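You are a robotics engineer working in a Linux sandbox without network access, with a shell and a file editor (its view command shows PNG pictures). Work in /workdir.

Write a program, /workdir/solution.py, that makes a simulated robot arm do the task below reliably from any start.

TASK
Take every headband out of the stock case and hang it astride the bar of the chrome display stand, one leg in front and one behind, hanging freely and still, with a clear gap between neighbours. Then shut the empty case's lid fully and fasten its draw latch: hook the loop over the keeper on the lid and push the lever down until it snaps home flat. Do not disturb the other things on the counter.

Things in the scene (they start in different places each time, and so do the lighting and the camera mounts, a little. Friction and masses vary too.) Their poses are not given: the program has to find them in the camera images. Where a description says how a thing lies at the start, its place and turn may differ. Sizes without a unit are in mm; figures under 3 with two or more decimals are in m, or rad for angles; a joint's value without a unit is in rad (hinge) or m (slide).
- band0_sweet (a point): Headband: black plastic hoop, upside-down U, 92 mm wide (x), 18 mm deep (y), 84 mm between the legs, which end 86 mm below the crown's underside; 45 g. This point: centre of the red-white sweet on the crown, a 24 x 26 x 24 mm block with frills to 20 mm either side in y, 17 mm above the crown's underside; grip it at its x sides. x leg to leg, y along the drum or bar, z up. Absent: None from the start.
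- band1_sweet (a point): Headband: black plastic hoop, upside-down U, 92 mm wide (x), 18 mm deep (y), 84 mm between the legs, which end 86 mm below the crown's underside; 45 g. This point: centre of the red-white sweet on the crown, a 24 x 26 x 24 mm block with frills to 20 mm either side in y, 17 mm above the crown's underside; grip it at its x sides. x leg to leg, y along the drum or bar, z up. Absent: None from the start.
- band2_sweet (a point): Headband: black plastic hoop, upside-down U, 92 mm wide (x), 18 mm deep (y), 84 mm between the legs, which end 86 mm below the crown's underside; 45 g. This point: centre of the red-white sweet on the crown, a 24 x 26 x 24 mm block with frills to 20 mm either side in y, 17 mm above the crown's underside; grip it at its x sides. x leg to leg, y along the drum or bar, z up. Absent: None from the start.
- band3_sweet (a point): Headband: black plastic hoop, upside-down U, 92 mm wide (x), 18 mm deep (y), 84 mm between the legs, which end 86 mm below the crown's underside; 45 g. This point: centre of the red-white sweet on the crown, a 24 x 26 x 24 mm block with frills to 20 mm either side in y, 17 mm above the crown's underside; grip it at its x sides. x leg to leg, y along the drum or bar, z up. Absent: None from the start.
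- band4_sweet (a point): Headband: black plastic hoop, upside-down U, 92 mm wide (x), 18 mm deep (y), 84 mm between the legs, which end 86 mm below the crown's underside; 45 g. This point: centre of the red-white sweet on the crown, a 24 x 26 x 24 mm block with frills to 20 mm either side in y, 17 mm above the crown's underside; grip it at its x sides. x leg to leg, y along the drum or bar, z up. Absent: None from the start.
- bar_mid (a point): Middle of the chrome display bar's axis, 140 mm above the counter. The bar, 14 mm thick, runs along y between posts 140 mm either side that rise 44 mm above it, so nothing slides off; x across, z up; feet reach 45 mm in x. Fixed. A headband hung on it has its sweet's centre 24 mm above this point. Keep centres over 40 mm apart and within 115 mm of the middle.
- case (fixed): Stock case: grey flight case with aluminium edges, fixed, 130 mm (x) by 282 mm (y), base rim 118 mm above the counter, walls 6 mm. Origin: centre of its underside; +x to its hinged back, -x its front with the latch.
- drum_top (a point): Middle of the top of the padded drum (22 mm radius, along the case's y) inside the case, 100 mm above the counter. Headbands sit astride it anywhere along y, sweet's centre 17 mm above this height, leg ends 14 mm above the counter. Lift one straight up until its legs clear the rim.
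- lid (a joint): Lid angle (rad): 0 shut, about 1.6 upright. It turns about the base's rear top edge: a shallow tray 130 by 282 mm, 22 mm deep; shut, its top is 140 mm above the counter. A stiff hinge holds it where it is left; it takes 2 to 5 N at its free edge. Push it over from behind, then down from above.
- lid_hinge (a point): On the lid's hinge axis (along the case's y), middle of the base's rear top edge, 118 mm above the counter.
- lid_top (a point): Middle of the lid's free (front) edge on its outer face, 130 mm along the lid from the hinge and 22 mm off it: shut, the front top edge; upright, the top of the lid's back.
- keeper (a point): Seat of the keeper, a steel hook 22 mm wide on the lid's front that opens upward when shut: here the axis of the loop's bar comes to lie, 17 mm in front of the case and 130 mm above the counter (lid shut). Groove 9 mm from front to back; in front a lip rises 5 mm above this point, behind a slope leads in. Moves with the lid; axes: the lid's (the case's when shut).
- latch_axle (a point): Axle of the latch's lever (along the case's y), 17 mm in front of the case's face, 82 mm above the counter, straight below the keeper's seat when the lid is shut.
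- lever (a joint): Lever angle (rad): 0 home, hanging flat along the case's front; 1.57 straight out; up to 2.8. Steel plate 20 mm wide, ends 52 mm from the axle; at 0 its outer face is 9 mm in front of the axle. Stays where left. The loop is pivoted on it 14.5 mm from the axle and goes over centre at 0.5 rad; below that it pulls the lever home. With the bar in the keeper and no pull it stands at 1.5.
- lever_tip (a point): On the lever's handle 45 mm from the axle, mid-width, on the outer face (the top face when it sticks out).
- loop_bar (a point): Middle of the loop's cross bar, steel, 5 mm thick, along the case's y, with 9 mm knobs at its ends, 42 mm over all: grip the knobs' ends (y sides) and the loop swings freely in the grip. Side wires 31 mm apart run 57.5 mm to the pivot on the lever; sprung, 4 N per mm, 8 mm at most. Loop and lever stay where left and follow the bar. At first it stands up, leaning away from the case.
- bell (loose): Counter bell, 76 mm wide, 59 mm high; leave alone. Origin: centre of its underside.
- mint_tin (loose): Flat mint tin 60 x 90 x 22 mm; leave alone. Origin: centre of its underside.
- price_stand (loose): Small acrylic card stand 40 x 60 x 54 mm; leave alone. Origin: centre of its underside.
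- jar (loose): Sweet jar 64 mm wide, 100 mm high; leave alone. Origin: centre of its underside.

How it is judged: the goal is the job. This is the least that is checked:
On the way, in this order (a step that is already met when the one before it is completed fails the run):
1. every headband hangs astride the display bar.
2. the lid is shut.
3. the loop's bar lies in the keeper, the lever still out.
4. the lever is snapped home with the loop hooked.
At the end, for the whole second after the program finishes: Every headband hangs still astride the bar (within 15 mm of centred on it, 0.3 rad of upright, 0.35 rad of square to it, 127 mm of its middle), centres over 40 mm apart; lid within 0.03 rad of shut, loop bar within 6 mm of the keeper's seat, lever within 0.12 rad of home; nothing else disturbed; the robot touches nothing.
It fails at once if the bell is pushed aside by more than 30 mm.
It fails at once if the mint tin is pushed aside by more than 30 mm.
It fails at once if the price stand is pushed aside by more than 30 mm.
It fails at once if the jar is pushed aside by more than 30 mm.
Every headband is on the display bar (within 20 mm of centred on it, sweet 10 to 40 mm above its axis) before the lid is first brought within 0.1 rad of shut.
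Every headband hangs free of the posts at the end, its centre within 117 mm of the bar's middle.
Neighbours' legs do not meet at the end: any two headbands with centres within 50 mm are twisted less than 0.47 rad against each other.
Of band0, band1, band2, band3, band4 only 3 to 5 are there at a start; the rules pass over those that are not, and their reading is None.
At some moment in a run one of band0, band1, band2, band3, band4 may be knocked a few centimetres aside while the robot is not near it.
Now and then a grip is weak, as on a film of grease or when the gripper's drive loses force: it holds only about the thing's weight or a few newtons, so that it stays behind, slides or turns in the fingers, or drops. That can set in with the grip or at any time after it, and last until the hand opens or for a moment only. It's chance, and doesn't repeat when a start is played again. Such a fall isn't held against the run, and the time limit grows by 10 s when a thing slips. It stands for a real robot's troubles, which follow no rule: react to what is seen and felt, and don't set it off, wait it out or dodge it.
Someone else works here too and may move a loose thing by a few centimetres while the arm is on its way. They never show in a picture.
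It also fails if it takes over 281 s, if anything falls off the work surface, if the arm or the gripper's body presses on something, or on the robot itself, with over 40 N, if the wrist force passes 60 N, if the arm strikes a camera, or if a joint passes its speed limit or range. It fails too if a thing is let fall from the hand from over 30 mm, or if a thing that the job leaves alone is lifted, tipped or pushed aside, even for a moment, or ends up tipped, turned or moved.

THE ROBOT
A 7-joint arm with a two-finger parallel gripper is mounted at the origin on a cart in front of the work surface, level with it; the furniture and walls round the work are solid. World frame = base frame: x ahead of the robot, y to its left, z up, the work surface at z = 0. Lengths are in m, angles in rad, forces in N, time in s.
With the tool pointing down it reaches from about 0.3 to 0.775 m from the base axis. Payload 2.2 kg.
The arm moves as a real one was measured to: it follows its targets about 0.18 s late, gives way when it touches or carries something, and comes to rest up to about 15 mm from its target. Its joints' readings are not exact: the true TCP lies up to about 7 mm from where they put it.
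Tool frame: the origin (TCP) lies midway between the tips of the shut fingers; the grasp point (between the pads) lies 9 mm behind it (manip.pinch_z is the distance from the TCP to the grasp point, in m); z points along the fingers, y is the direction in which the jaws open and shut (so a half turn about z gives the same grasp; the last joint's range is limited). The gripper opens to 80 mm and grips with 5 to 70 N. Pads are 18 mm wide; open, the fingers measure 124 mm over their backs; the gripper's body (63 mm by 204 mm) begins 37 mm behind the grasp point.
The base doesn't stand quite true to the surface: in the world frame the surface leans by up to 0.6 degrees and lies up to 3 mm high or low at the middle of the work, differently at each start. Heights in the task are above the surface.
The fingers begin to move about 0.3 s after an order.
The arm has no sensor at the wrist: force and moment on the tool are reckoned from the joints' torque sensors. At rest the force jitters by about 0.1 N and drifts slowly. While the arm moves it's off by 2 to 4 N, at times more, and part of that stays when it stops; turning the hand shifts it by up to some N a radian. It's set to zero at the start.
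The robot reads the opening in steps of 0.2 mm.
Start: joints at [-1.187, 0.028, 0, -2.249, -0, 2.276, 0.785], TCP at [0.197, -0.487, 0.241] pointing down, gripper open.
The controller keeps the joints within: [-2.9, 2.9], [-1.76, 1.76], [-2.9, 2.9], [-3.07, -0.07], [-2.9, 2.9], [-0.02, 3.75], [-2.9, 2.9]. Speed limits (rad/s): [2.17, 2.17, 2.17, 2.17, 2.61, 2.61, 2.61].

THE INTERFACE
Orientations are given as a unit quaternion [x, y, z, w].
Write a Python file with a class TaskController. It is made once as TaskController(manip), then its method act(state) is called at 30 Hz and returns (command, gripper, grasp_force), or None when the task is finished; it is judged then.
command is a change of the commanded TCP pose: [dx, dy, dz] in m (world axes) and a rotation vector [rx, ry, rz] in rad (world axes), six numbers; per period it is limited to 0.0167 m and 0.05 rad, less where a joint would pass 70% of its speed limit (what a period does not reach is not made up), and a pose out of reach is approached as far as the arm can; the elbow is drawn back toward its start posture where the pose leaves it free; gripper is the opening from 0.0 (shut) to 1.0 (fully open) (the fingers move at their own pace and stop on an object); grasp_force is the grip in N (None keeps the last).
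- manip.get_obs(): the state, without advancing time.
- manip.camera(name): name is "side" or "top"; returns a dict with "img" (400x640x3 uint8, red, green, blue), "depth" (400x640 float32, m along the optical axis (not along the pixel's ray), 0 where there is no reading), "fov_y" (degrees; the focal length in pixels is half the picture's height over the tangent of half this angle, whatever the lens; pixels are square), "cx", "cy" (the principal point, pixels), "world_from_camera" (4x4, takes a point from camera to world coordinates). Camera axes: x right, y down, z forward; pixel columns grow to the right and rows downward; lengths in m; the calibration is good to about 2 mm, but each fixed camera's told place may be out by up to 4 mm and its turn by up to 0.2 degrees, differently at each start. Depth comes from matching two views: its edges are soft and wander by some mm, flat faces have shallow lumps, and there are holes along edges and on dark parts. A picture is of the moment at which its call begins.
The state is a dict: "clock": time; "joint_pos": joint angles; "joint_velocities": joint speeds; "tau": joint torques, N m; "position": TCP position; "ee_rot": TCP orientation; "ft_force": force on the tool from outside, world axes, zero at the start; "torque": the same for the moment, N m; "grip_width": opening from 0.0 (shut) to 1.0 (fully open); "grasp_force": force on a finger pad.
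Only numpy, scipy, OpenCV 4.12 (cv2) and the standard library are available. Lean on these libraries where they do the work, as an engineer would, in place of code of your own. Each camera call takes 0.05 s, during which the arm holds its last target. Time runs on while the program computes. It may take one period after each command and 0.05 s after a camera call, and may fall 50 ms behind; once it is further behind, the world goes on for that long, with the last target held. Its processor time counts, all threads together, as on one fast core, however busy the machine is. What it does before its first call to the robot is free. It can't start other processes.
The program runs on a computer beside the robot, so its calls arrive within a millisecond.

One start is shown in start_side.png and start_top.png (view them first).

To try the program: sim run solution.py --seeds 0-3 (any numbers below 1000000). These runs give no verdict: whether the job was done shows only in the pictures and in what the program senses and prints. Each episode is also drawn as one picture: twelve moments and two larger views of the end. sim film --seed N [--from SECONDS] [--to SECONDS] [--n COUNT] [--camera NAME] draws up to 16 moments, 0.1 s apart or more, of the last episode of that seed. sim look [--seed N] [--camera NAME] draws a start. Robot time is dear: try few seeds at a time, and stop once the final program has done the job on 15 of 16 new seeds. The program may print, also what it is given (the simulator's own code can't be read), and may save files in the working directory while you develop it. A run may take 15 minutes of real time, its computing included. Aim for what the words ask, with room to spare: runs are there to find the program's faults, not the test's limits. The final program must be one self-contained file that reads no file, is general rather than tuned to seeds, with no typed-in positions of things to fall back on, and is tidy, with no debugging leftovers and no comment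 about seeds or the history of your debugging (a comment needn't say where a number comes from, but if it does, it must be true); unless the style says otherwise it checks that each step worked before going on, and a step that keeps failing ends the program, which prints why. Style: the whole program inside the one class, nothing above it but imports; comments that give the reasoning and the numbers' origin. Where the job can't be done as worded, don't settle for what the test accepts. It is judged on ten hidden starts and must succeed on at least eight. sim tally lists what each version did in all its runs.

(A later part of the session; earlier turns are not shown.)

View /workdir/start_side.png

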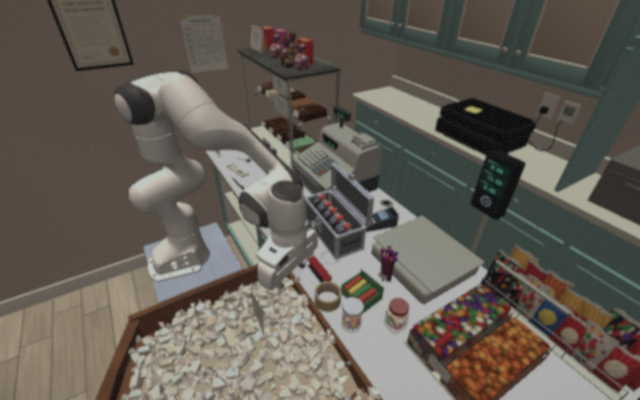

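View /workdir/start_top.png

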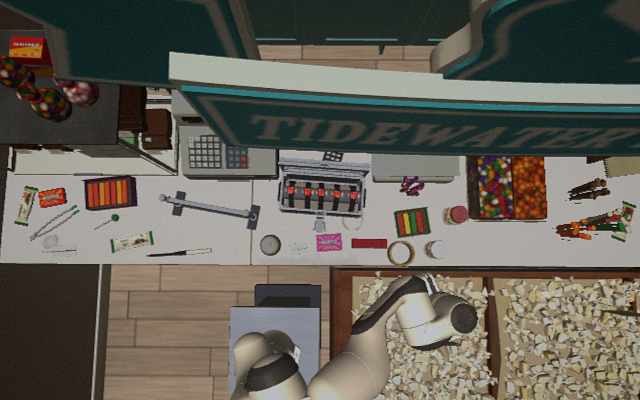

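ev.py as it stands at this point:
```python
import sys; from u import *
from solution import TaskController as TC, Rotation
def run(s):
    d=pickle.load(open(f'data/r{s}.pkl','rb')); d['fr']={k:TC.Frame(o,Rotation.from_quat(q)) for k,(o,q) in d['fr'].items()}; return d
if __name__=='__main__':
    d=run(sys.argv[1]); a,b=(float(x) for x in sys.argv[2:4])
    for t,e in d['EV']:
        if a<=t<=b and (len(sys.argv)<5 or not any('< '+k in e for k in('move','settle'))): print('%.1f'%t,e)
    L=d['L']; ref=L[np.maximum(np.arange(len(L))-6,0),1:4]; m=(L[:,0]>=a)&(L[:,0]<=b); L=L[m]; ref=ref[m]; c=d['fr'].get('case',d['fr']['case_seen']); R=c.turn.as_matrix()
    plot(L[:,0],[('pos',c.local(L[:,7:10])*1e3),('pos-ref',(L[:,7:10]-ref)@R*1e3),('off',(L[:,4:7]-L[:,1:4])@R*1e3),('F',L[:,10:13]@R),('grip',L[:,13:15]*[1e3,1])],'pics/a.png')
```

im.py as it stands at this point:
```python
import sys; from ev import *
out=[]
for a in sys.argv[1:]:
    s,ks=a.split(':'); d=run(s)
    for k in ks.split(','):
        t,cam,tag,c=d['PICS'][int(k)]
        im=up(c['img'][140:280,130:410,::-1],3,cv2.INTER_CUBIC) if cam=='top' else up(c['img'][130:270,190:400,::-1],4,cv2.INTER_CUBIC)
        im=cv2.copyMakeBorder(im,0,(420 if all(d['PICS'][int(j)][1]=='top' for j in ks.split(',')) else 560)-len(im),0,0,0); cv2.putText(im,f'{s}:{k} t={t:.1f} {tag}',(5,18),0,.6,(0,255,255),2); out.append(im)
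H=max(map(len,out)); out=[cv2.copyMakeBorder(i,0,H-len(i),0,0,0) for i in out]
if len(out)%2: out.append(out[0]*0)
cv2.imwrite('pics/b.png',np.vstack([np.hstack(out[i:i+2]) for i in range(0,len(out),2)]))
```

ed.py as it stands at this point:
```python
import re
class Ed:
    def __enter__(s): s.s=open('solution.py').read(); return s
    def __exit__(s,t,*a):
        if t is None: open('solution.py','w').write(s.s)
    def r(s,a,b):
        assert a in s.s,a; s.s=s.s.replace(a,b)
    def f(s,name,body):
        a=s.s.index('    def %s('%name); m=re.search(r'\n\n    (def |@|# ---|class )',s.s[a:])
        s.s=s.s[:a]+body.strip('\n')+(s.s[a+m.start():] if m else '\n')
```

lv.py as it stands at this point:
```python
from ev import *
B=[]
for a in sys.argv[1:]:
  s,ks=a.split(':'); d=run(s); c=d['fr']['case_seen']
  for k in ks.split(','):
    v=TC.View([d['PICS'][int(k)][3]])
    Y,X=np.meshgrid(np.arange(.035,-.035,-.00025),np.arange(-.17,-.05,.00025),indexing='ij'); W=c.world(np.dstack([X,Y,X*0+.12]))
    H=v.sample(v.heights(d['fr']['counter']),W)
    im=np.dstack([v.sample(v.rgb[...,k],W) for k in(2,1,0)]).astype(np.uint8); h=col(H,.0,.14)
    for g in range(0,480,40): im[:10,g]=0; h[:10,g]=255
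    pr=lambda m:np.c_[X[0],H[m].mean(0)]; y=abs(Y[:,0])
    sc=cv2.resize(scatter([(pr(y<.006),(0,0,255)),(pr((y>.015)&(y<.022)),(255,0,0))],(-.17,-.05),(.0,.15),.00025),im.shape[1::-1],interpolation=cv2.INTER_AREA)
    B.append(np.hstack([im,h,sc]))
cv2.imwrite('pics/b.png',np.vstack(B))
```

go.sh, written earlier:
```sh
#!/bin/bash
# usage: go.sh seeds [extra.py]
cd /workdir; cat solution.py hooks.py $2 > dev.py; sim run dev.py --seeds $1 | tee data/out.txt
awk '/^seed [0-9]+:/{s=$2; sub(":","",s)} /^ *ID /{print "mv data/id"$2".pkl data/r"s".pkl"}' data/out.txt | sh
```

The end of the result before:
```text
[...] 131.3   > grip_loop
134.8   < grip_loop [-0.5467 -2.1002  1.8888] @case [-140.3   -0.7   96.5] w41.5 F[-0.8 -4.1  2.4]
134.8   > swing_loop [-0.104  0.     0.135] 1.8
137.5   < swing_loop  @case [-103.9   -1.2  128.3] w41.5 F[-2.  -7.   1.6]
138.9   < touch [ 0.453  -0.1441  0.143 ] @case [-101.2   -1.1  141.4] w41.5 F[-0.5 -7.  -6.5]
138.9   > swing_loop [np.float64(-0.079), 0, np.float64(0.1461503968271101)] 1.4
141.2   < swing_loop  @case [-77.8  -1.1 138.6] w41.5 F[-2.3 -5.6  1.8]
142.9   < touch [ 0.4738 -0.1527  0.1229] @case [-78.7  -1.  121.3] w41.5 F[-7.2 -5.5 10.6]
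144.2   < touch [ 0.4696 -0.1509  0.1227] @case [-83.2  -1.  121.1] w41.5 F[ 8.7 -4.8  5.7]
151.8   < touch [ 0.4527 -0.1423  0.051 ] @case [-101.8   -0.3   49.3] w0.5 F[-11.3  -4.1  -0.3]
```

```bash
cd /workdir; python3 ev.py 4 0 24 | grep -E "loop"; python3 ev.py 4 110 132 >/dev/null; cp pics/a.png pics/c.png; python3 ev.py 3 0 1|grep drum; python3 ev.py 3 38 50; python3 im.py 3:0,1,-2,-1
```

View /workdir/pics/a.png

View /workdir/pics/b.png

View /workdir/pics/c.png

```text
0.0 = find_loop [-0.114   0.      0.1373]
13.7 > lay_loop_down
13.7   > grip_loop
17.8   < grip_loop [ 3.7883 -1.7499  0.1917] @case [-114.1   -6.6  129.1] w41.5 F[ 7.  -3.2 -0.7]
17.8   > swing_loop [-0.142, 0, 0.106] 1.2
19.2   < swing_loop  @case [-141.7   -0.5   97.3] w41.5 F[ 7.5 -3.   1.2]
20.4 < lay_loop_down  @case [-140.3   -0.4  152.5] w59.9 F[ 7.2  0.9 -0.1]
0.0 = on_drum [[ 0.0021 -0.1129  0.1146] [ 0.0023 -0.0536  0.1158] [ 0.0023 -0.0006  0.1158] [ 0.0006  0.0565  0.1154]]
39.3     < sweep  @case [-220.1  224.7  251.5] w33.9 F[-2.4 -2.3 -2.1]
39.4   < step_back  @case [-225.3  214.4  252.1] w33.9 F[-3.  -1.8 -2.2]
39.4   look 1 top 
39.4   = on_drum [[ 0.0002 -0.113   0.1143] [ 0.0001 -0.0537  0.1156] [ 0.0001 -0.0006  0.1162] [ 0.0065  0.1192  0.1138]]
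39.4   = on_bar []
39.4   = plan_shift None
39.4   > take_from_drum [0.0065 0.1192 0.1138]
39.4     look 2 side 
39.4     = see_from_side sum 1274 diff 0.00
40.9     < sweep  @case [-57.3 122.8 206.1] w47.0 F[-3.3 -3.  -3. ]
40.9     look 3 side 
40.9     = see_from_side sum 1317 diff 0.06
42.1     < sweep  @case [ -8.  118.7 134.4] w47.0 F[-1.9 -4.3 -4. ]
42.2     < settle  @case [ -5.2 118.4 130.1] w47.0 F[-2.9 -4.3 -2.8]
43.4     < sweep  @case [ -1.9 118.7 117.9] w47.0 F[-3.5 -2.9  6.1]
44.0     < settle  @case [ -0.1 117.1 117.1] w47.0 F[-5.5 -2.2 15.1]
44.9     < sweep  @case [ -3.4 117.5 117.5] w46.3 F[ 3.2 -4.  32.4]
45.4     < jaws  @case [  1.1 118.2 121.6] w23.3 F[11.1 -4.2 42.6]
46.2     !! sweep the hand ran into something @case [-27.2 119.9 127.9] w4.4 F[ 5.5 -5.4 28.4]
46.2   !! take_from_drum the hand ran into something @case [-27.2 119.9 127.9] w4.4 F[ 5.5 -5.4 28.4]
47.0   < jaws  @case [-30.4 120.6 125.6] w44.1 F[ 6.9 -4.2 44.7]
47.0   > step_back
47.6     !! sweep the hand ran into something @case [-43.2 122.6 124.2] w45.1 F[ 0.3 -3.9  4.7]
47.6   !! step_back the hand ran into something @case [-43.2 122.6 124.2] w45.1 F[ 0.3 -3.9  4.7]
47.6 !! hang_all the hand ran into something @case [-43.2 122.6 124.2] w45.1 F[ 0.3 -3.9  4.7]
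47.6 look 4 top end
47.6 look 5 side end
47.6 = on_bar []
/workdir/u.py:47: RuntimeWarning: divide by zero encountered in log10
  e=10**np.floor(np.log10(r)); return e*min(k for k in(1,2,5,10) if k*e>=r)
/workdir/u.py:51: RuntimeWarning: invalid value encountered in scalar divide
  for g in np.arange(np.ceil(t[0]/q),t[-1]/q)*q: cv2.line(im,(int(X(g)),0),(int(X(g)),H),(220,)*3); cv2.putText(im,'%g'%g,(int(X(g)),H-2),0,.4,0)
Traceback (most recent call last):
  File "/workdir/ev.py", line 10, in <module>
    plot(L[:,0],[('pos',c.local(L[:,7:10])*1e3),('pos-ref',(L[:,7:10]-ref)@R*1e3),('off',(L[:,4:7]-L[:,1:4])@R*1e3),('F',L[:,10:13]@R),('grip',L[:,13:15]*[1e3,1])],'pics/a.png')
    ~~~~^^^^^^^^^^^^^^^^^^^^^^^^^^^^^^^^^^^^^^^^^^^^^^^^^^^^^^^^^^^^^^^^^^^^^^^^^^^^^^^^^^^^^^^^^^^^^^^^^^^^^^^^^^^^^^^^^^^^^^^^^^^^^^^^^^^^^^^^^^^^^^^^^^^^^^^^^^^^^^^^^^^^^^^^^
  File "/workdir/u.py", line 51, in plot
    for g in np.arange(np.ceil(t[0]/q),t[-1]/q)*q: cv2.line(im,(int(X(g)),0),(int(X(g)),H),(220,)*3); cv2.putText(im,'%g'%g,(int(X(g)),H-2),0,.4,0)
             ~~~~~~~~~^^^^^^^^^^^^^^^^^^^^^^^^^
ValueError: arange: cannot compute length
```

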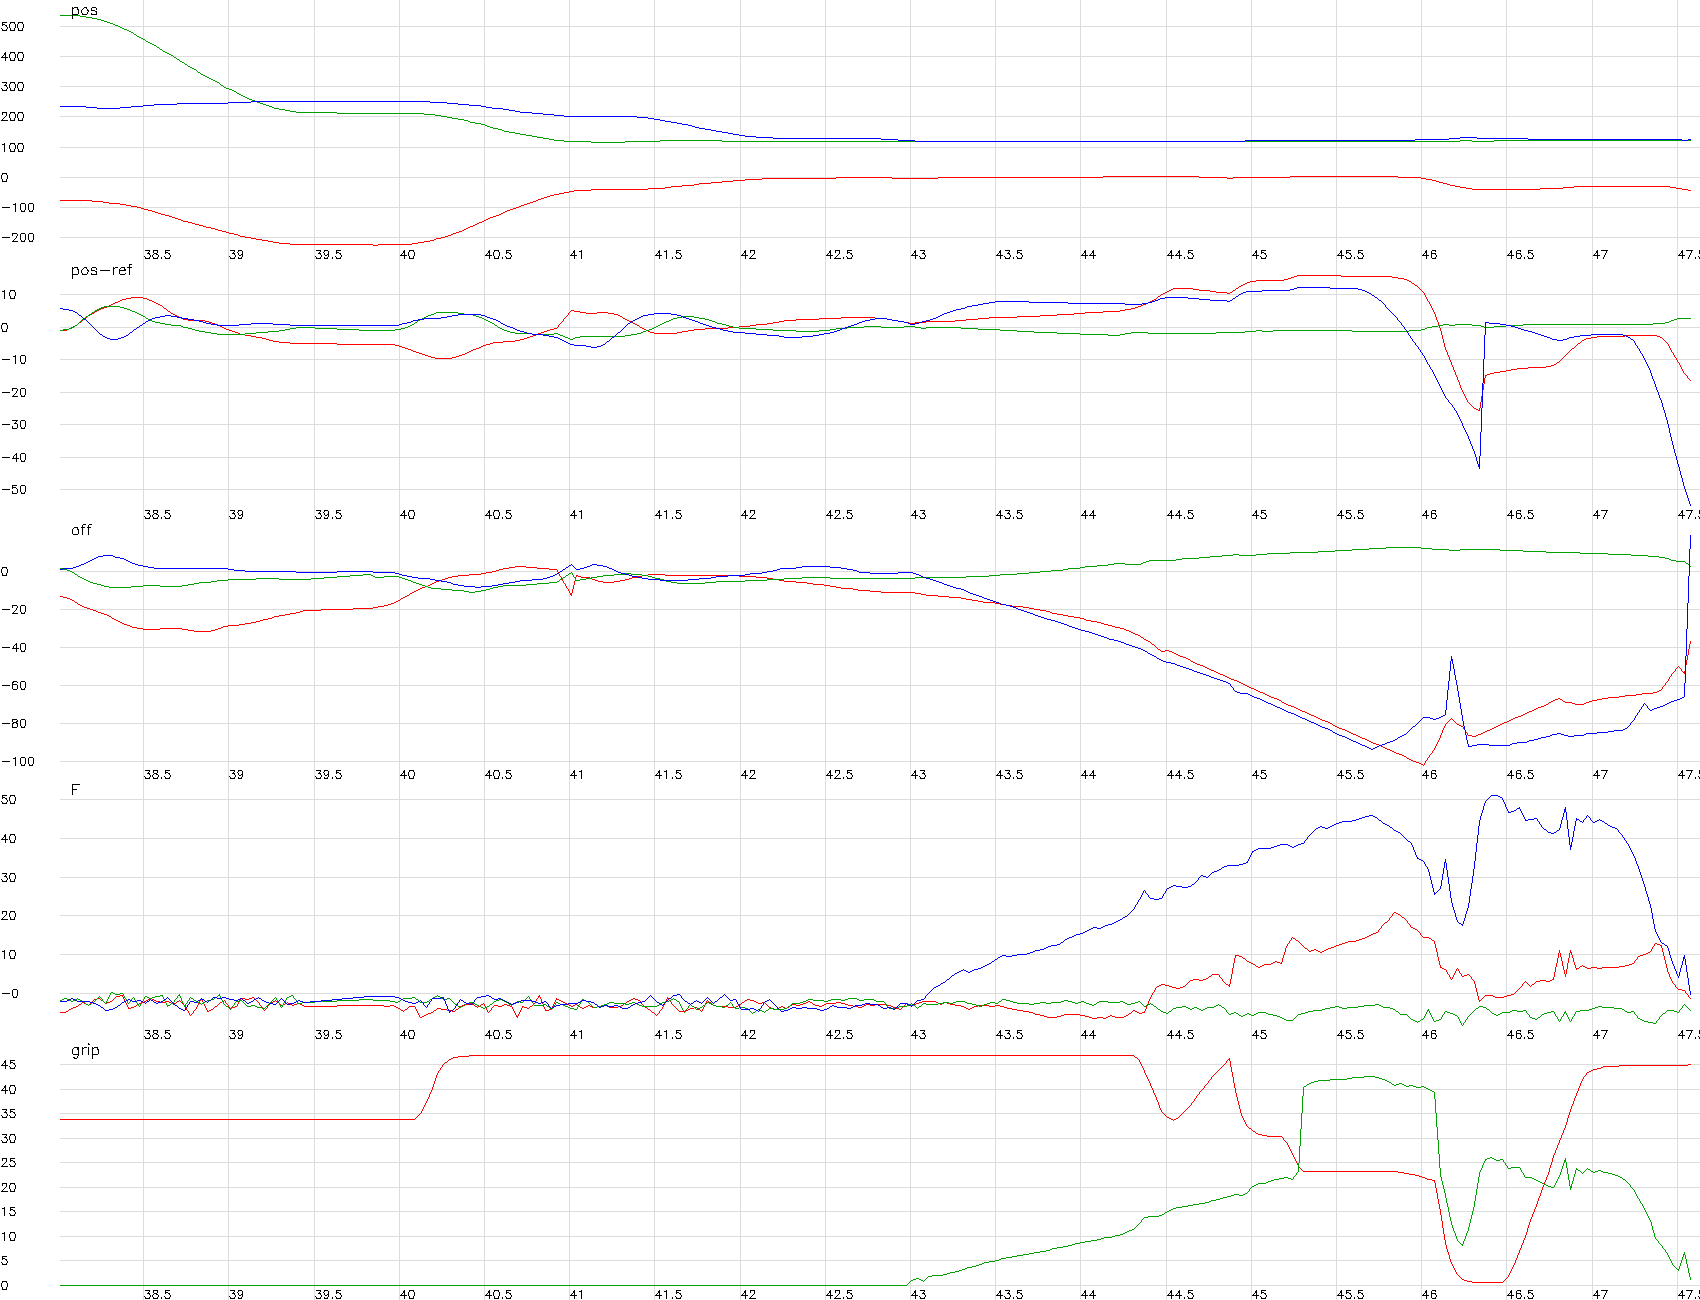

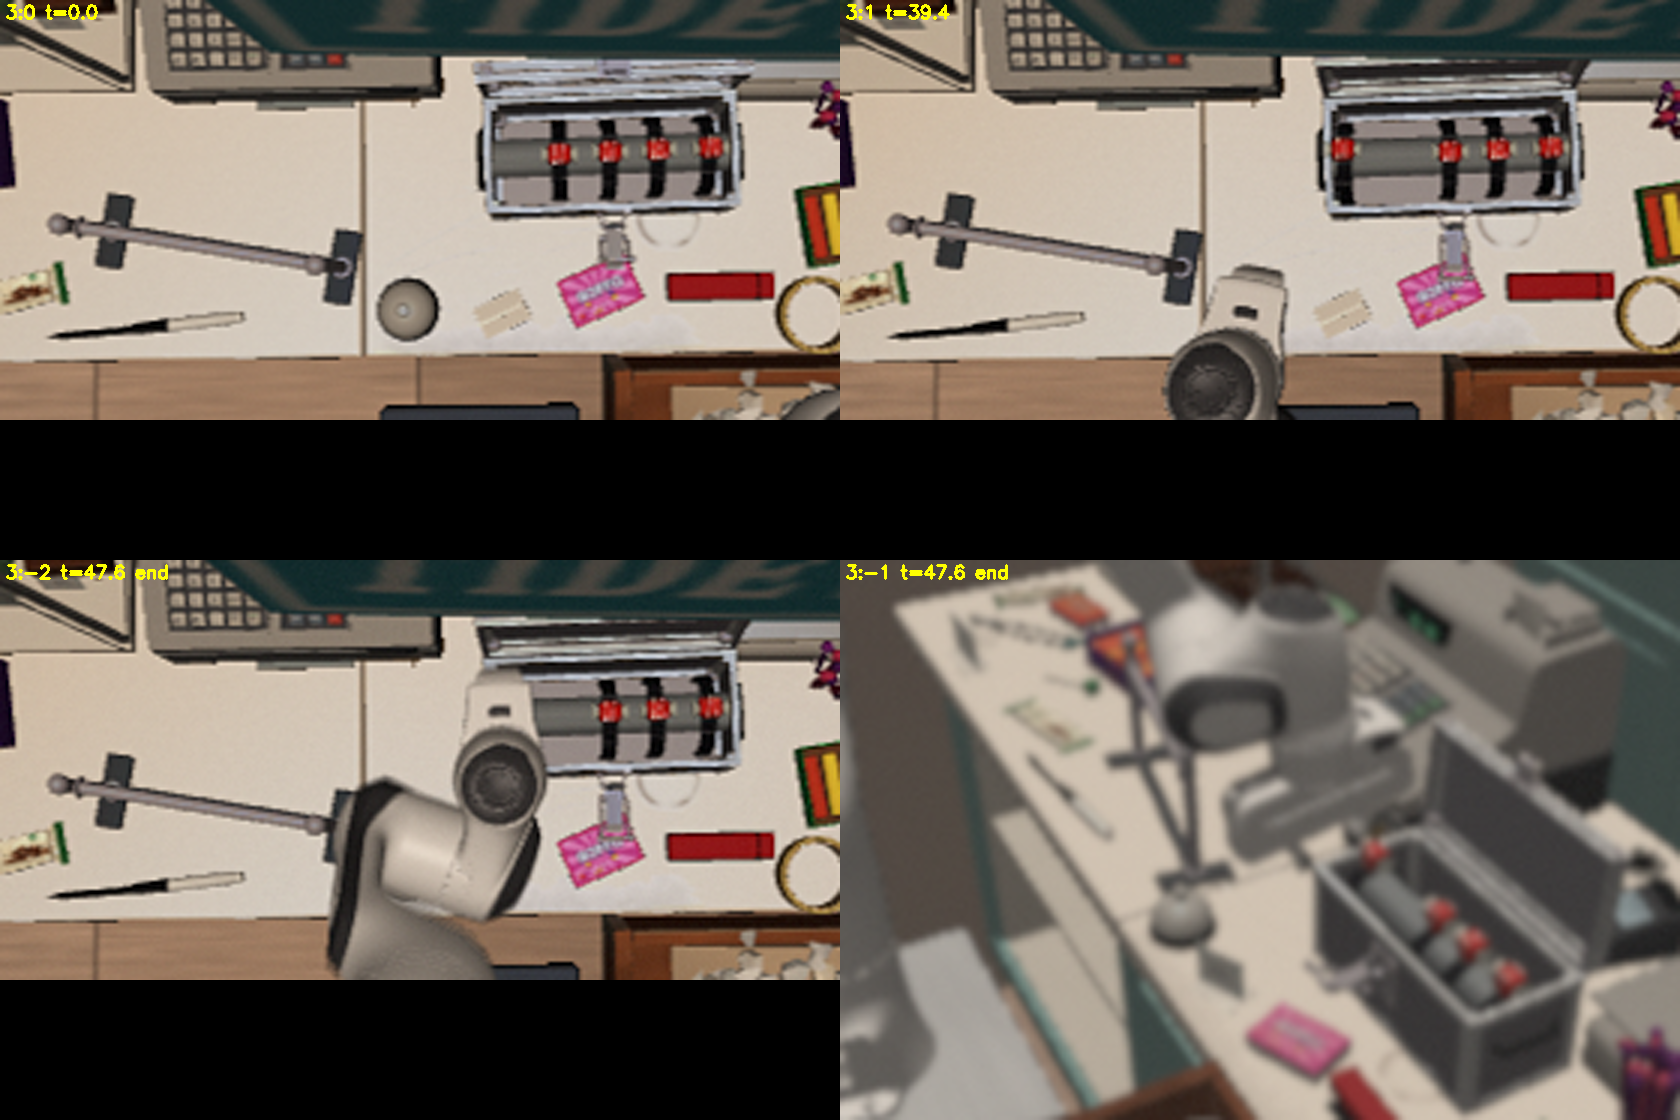

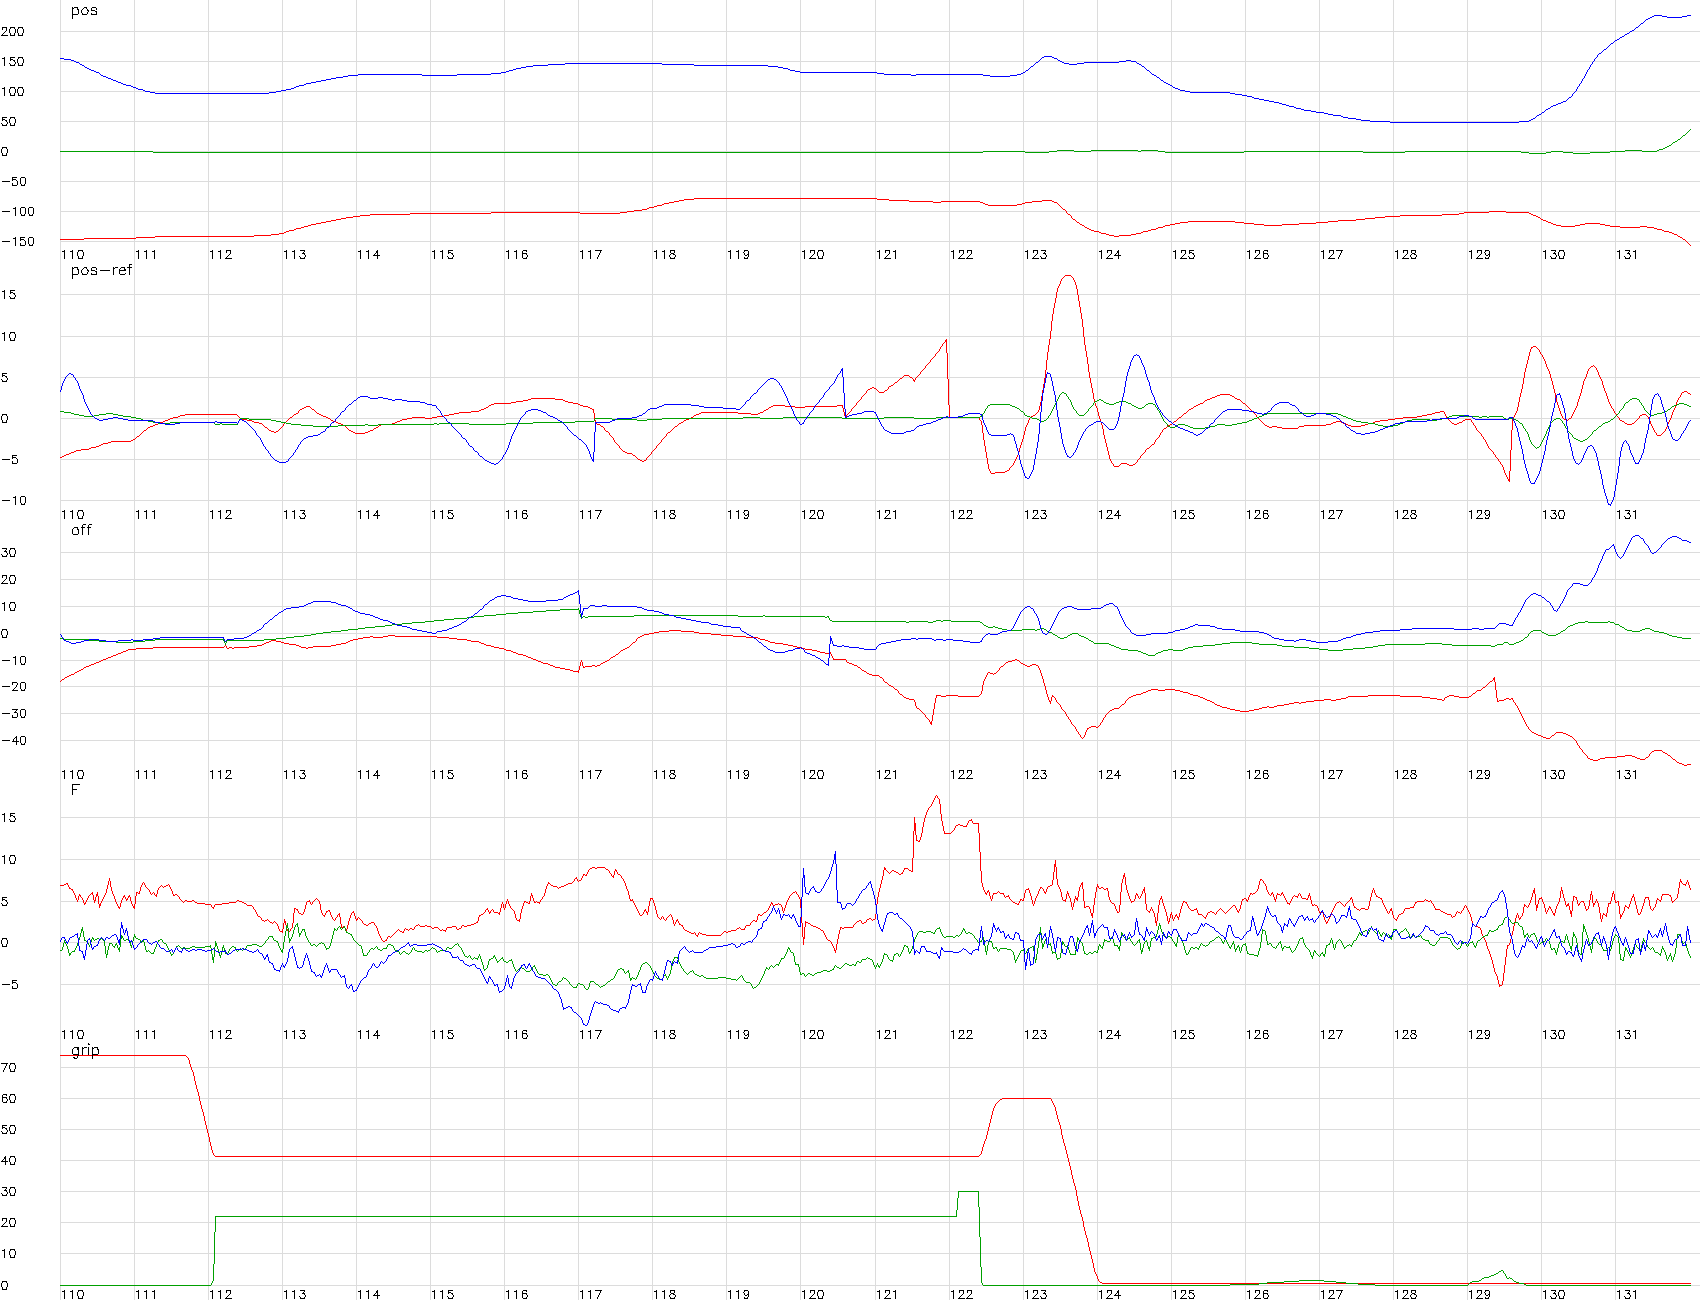

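```bash
cd /workdir; python3 ev.py 2 69 78 | grep -E "jaws|touch"; python3 - <<'E'
from ev import *
for s in (2,4,5):
    L=run(s)['L']; print(np.round(L[:,18:25].min(0),2),np.round(L[:,18:25].max(0),2))
from ed import Ed
with Ed() as e:
    e.r("        self.error = np.zeros(6)\n","        self.error = np.zeros(6)\n        self.unloaded = self.force\n\n    @property\n    def load(self):\n        return self.force - self.unloaded\n")
    e.r('''            self.trim = self.trim + self.GAIN_I * self.DT * error
''','''            gain = self.GAIN_I * self.DT * error
            if np.linalg.norm(self.load) > 10:
                gain[:3] -= self.load * min(gain[:3] @ self.load, 0) / (self.load @ self.load)
                gain[3:] = 0
            self.trim += gain
''')
    e.f('stay','''
    def stay(self):
        self.trim[:3] += self.goal - self.pos + self.boost[:3]
        self.goal = self.pos.copy()
        self.boost[:3] = self.error[:3] = 0
        self.trail.clear()

    def ease(self):
        for _ in range(30):
            if np.linalg.norm(self.load) < 4.5:
                break
            self.trim[:3] += np.clip(0.00018 * self.load, -0.004, 0.004)
            yield from self.tick(servo=False)
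        self.stay()
''')
    e.f('sweep','''
    def sweep(self, path, seconds, rot=None, limit=None):
        start_rot = self.goal_rot
        turn = np.zeros(3) if rot is None else (rot * start_rot.inv()).as_rotvec()
        seconds = max(seconds, np.linalg.norm(turn) / 0.8)
        for t in np.linspace(0, 1, int(seconds / self.DT) + 2)[1:]:
            s = t * t * (3 - 2 * t)
            self.goal = path(s)
            self.goal_rot = Rotation.from_rotvec(s * turn) * start_rot
            yield from self.tick()
            if limit is None:
                self.unloaded = self.unloaded + np.clip(0.1 * self.load, -0.2, 0.2)
            if np.linalg.norm(self.load) > (limit or 18.0):
                yield from self.ease()
                raise self.Failed("the hand ran into something")
''')
    e.r("speed=0.25, limit=25.0)","speed=0.22, limit=None)"); e.r("6 * length / 1.0","6 * length / 0.7")
    e.r("def rise(self, height, speed=0.25)","def rise(self, height, speed=0.12)"); e.r("speed=speed, limit=40.0","speed=speed, limit=30.0")
    e.f('touch','''
    def touch(self, goal, force=7.0, speed=0.02):
        start = self.goal
        length = np.linalg.norm(goal - start)
        ahead = (goal - start) / length
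        contact = None
        for s in np.arange(0, length + 0.02, speed * self.DT):
            self.goal = start + ahead * s
            yield from self.tick()
            if -self.load @ ahead > force or np.linalg.norm(self.load) > 25:
                contact = self.pos.copy()
            if contact is not None or (self.pos - start) @ ahead > length:
                break
        yield from self.ease()
        return contact
''')
    e.r('''        self.stay()
        yield from self.jaws(thickness + 0.020, servo=False)''','''        yield from self.ease()
        yield from self.jaws(thickness + 0.020)''')
    e.r('''        rest = self.force
        yield from self.jaws(0.0, 22.0, servo=False)
        self.stay()
''','''        yield from self.jaws(0.0, 22.0, servo=False)
        yield from self.ease()
'''); e.r("        return rest\n",""); e.r("rest = yield from self.grip_loop()","yield from self.grip_loop()"); e.r("0.012, rest)","0.012)")
    e.r('''        plate = profile([-0.108], [-0.004, 0, 0.004], 0.1)[0]
        crank = np.pi / 2 + np.clip(np.arctan2(plate - 0.089, 0.026), -1.0, 1.2) - 0.5
''','''        out = np.array([0.020, 0.027])
        plate = profile(self.AXLE[0] - out, [-0.004, 0, 0.004], 0.1)
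        crank = np.pi / 2 + np.clip(np.arctan2(plate - 0.090, out).min(), -0.5, 1.2) - 0.5
''')
    e.r("on_lever(0.1))","on_lever(0.25))")
    e.f('take_from_drum','''
    def take_from_drum(self, sweet):
        y = np.clip(sweet[1], -0.114, 0.114)
        back = np.clip(1.3 * sweet[0], -0.010, 0.020)
        lean = 0.36 + 6 * back
        x = -0.0075 + back / 2

        def pose(x, z, lean):
            rot = self.case.tool(self.JAWS_X, lean)
            return self.tcp_for(self.case.world([x, y, z]), rot), rot
        self.opening = 0.047 + back
        before = self.see_from_side(sweet)
        yield from self.move(*pose(-0.05, 0.215, lean))
        if np.abs(self.see_from_side(sweet) - before).sum() > 0.5 * before.sum():
            raise self.Failed("the headband has moved")
        yield from self.move(*pose(x - 0.001, 0.140, lean), speed=0.08, limit=15.0)
        yield from self.settle(0.003, 0.5)
        yield from self.move(*pose(x, 0.118, lean), speed=0.018, limit=12.0)
        yield from self.settle(0.002, 0.6)
        self.opening, self.grip_force = 0.030, 8.0
        yield from self.move(*pose(-0.017, 0.118, 0.26), speed=0.012, limit=15.0)
        yield from self.jaws(0.0, 40.0)
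        self.check_held()
        yield from self.move(*pose(-0.021, 0.25, 0.26), speed=0.09, limit=15.0)
        self.check_held()
        yield from self.move(*pose(-0.040, self.CARRY, 0.2))
        self.check_held()
        return sweet[1] - y
''')
    e.r('''                    yield from self.take_from_drum(stock[-1])
                    yield from self.hang(self.slots[-1 - len(hung)])''','''                    offset = yield from self.take_from_drum(stock[-1])
                    yield from self.hang(self.slots[-1 - len(hung)] - offset)''')
    e.r("return hung[i], slots[i]","return hung[i], self.see_twist(view, hung[i]), slots[i]"); e.r("/ 0.17,","/ 0.15,")
    e.r("def over_bar(self, y, height, x=0.0):\n        rot = self.stand.tool(self.JAWS_X)","def over_bar(self, y, height, x=0.0, twist=0.0):\n        rot = self.stand.tool(self.JAWS_X + twist)")
    e.r("def shift_on_bar(self, sweet, slot)","def shift_on_bar(self, sweet, twist, slot)"); e.r("0.23, x)","0.23, x, twist)"); e.r("0.002, x)","0.002, x, twist)")
    e.r("self.over_bar(y, self.SWEET_ON_BAR + 0.014))","self.over_bar(y, self.SWEET_ON_BAR + 0.014), speed=0.02, limit=15.0)")
E
python3 lv.py 2:-2 4:-2 5:-2;  ./go.sh 3,6,7,8
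```

View /workdir/pics/b.png

```text
73.2     < jaws  @stand [  0.4  82.7 156.4] w24.2 F[-2.9  3.9  2.2]
75.1       < touch [0.4755 0.3342 0.1619] @stand [ -0.8  68.8 156.2] w24.2 F[-5.5  0.3  5.8]
75.8       < jaws  @stand [ -0.5  69.  156.2] w49.2 F[-4.9  0.9  0.8]
[-1.19 -0.75 -2.5  -2.98 -0.26  1.9  -1.46] [ 2.3   0.63  0.38 -1.29  0.81  3.66  2.5 ]
[-1.19 -0.73 -0.5  -2.91 -0.21  1.91 -1.54] [ 0.6   0.6   0.35 -1.34  2.14  3.09  2.34]
[-1.37 -0.82 -0.51 -2.93 -2.24  1.93 -1.21] [ 0.57  0.58  0.87 -1.37  0.39  3.21  2.79]
seed 3: ran (143.97 s, 0.87 s of it while the program computed)
  peaks (forces smoothed over 0.04 s; joint_speed as a share of its limit): {'wrist_N': 18.24, 'joint_speed': 0.7}; upsets: ['band3 knocked at 34.5 s']
  printed:
    ID 635518
    bar [[2.0, -103.0, 161.0], [1.0, -36.0, 162.0], [2.0, 33.0, 162.0], [2.0, 100.0, 161.0]]
seed 6: ran (144.11 s, 0.84 s of it while the program computed)
  peaks (forces smoothed over 0.04 s; joint_speed as a share of its limit): {'wrist_N': 17.14, 'joint_speed': 0.69}; upsets: ['band0 knocked at 20.4 s']
  printed:
    ID 182963
    bar [[3.0, -106.0, 161.0], [2.0, -35.0, 162.0], [1.0, 32.0, 160.0], [0.0, 101.0, 162.0]]
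seed 7: ran (113.67 s, 0.84 s of it while the program computed)
  peaks (forces smoothed over 0.04 s; joint_speed as a share of its limit): {'wrist_N': 16.71, 'joint_speed': 0.52}; upsets: ['band3 knocked at 31.2 s']
  printed:
    ID 813058
    !! 112.0 hook_loop the loop did not catch in the keeper @case [-95.6  -1.3 147.5] w59.9 F[-2.8  1.6  0.5]
    Stopped at 112 s: the loop did not catch in the keeper
    bar [[2.0, -69.0, 162.0], [3.0, -2.0, 163.0], [1.0, 71.0, 161.0]]
seed 8: ran (128.52 s, 0.85 s of it while the program computed)
  peaks (forces smoothed over 0.04 s; joint_speed as a share of its limit): {'wrist_N': 17.31, 'joint_speed': 0.71}; upsets: ['band2 knocked at 22.8 s']
  printed:
    ID 195874
    bar [[2.0, -70.0, 162.0], [2.0, -1.0, 164.0], [1.0, 72.0, 161.0]]
seed 3 drawn, picture: /workdir/pics/film_19_3.png
seed 6 drawn, picture: /workdir/pics/film_19_6.png
seed 7 drawn, picture: /workdir/pics/film_19_7.png
seed 8 drawn, picture: /workdir/pics/film_19_8.png
4 run
```

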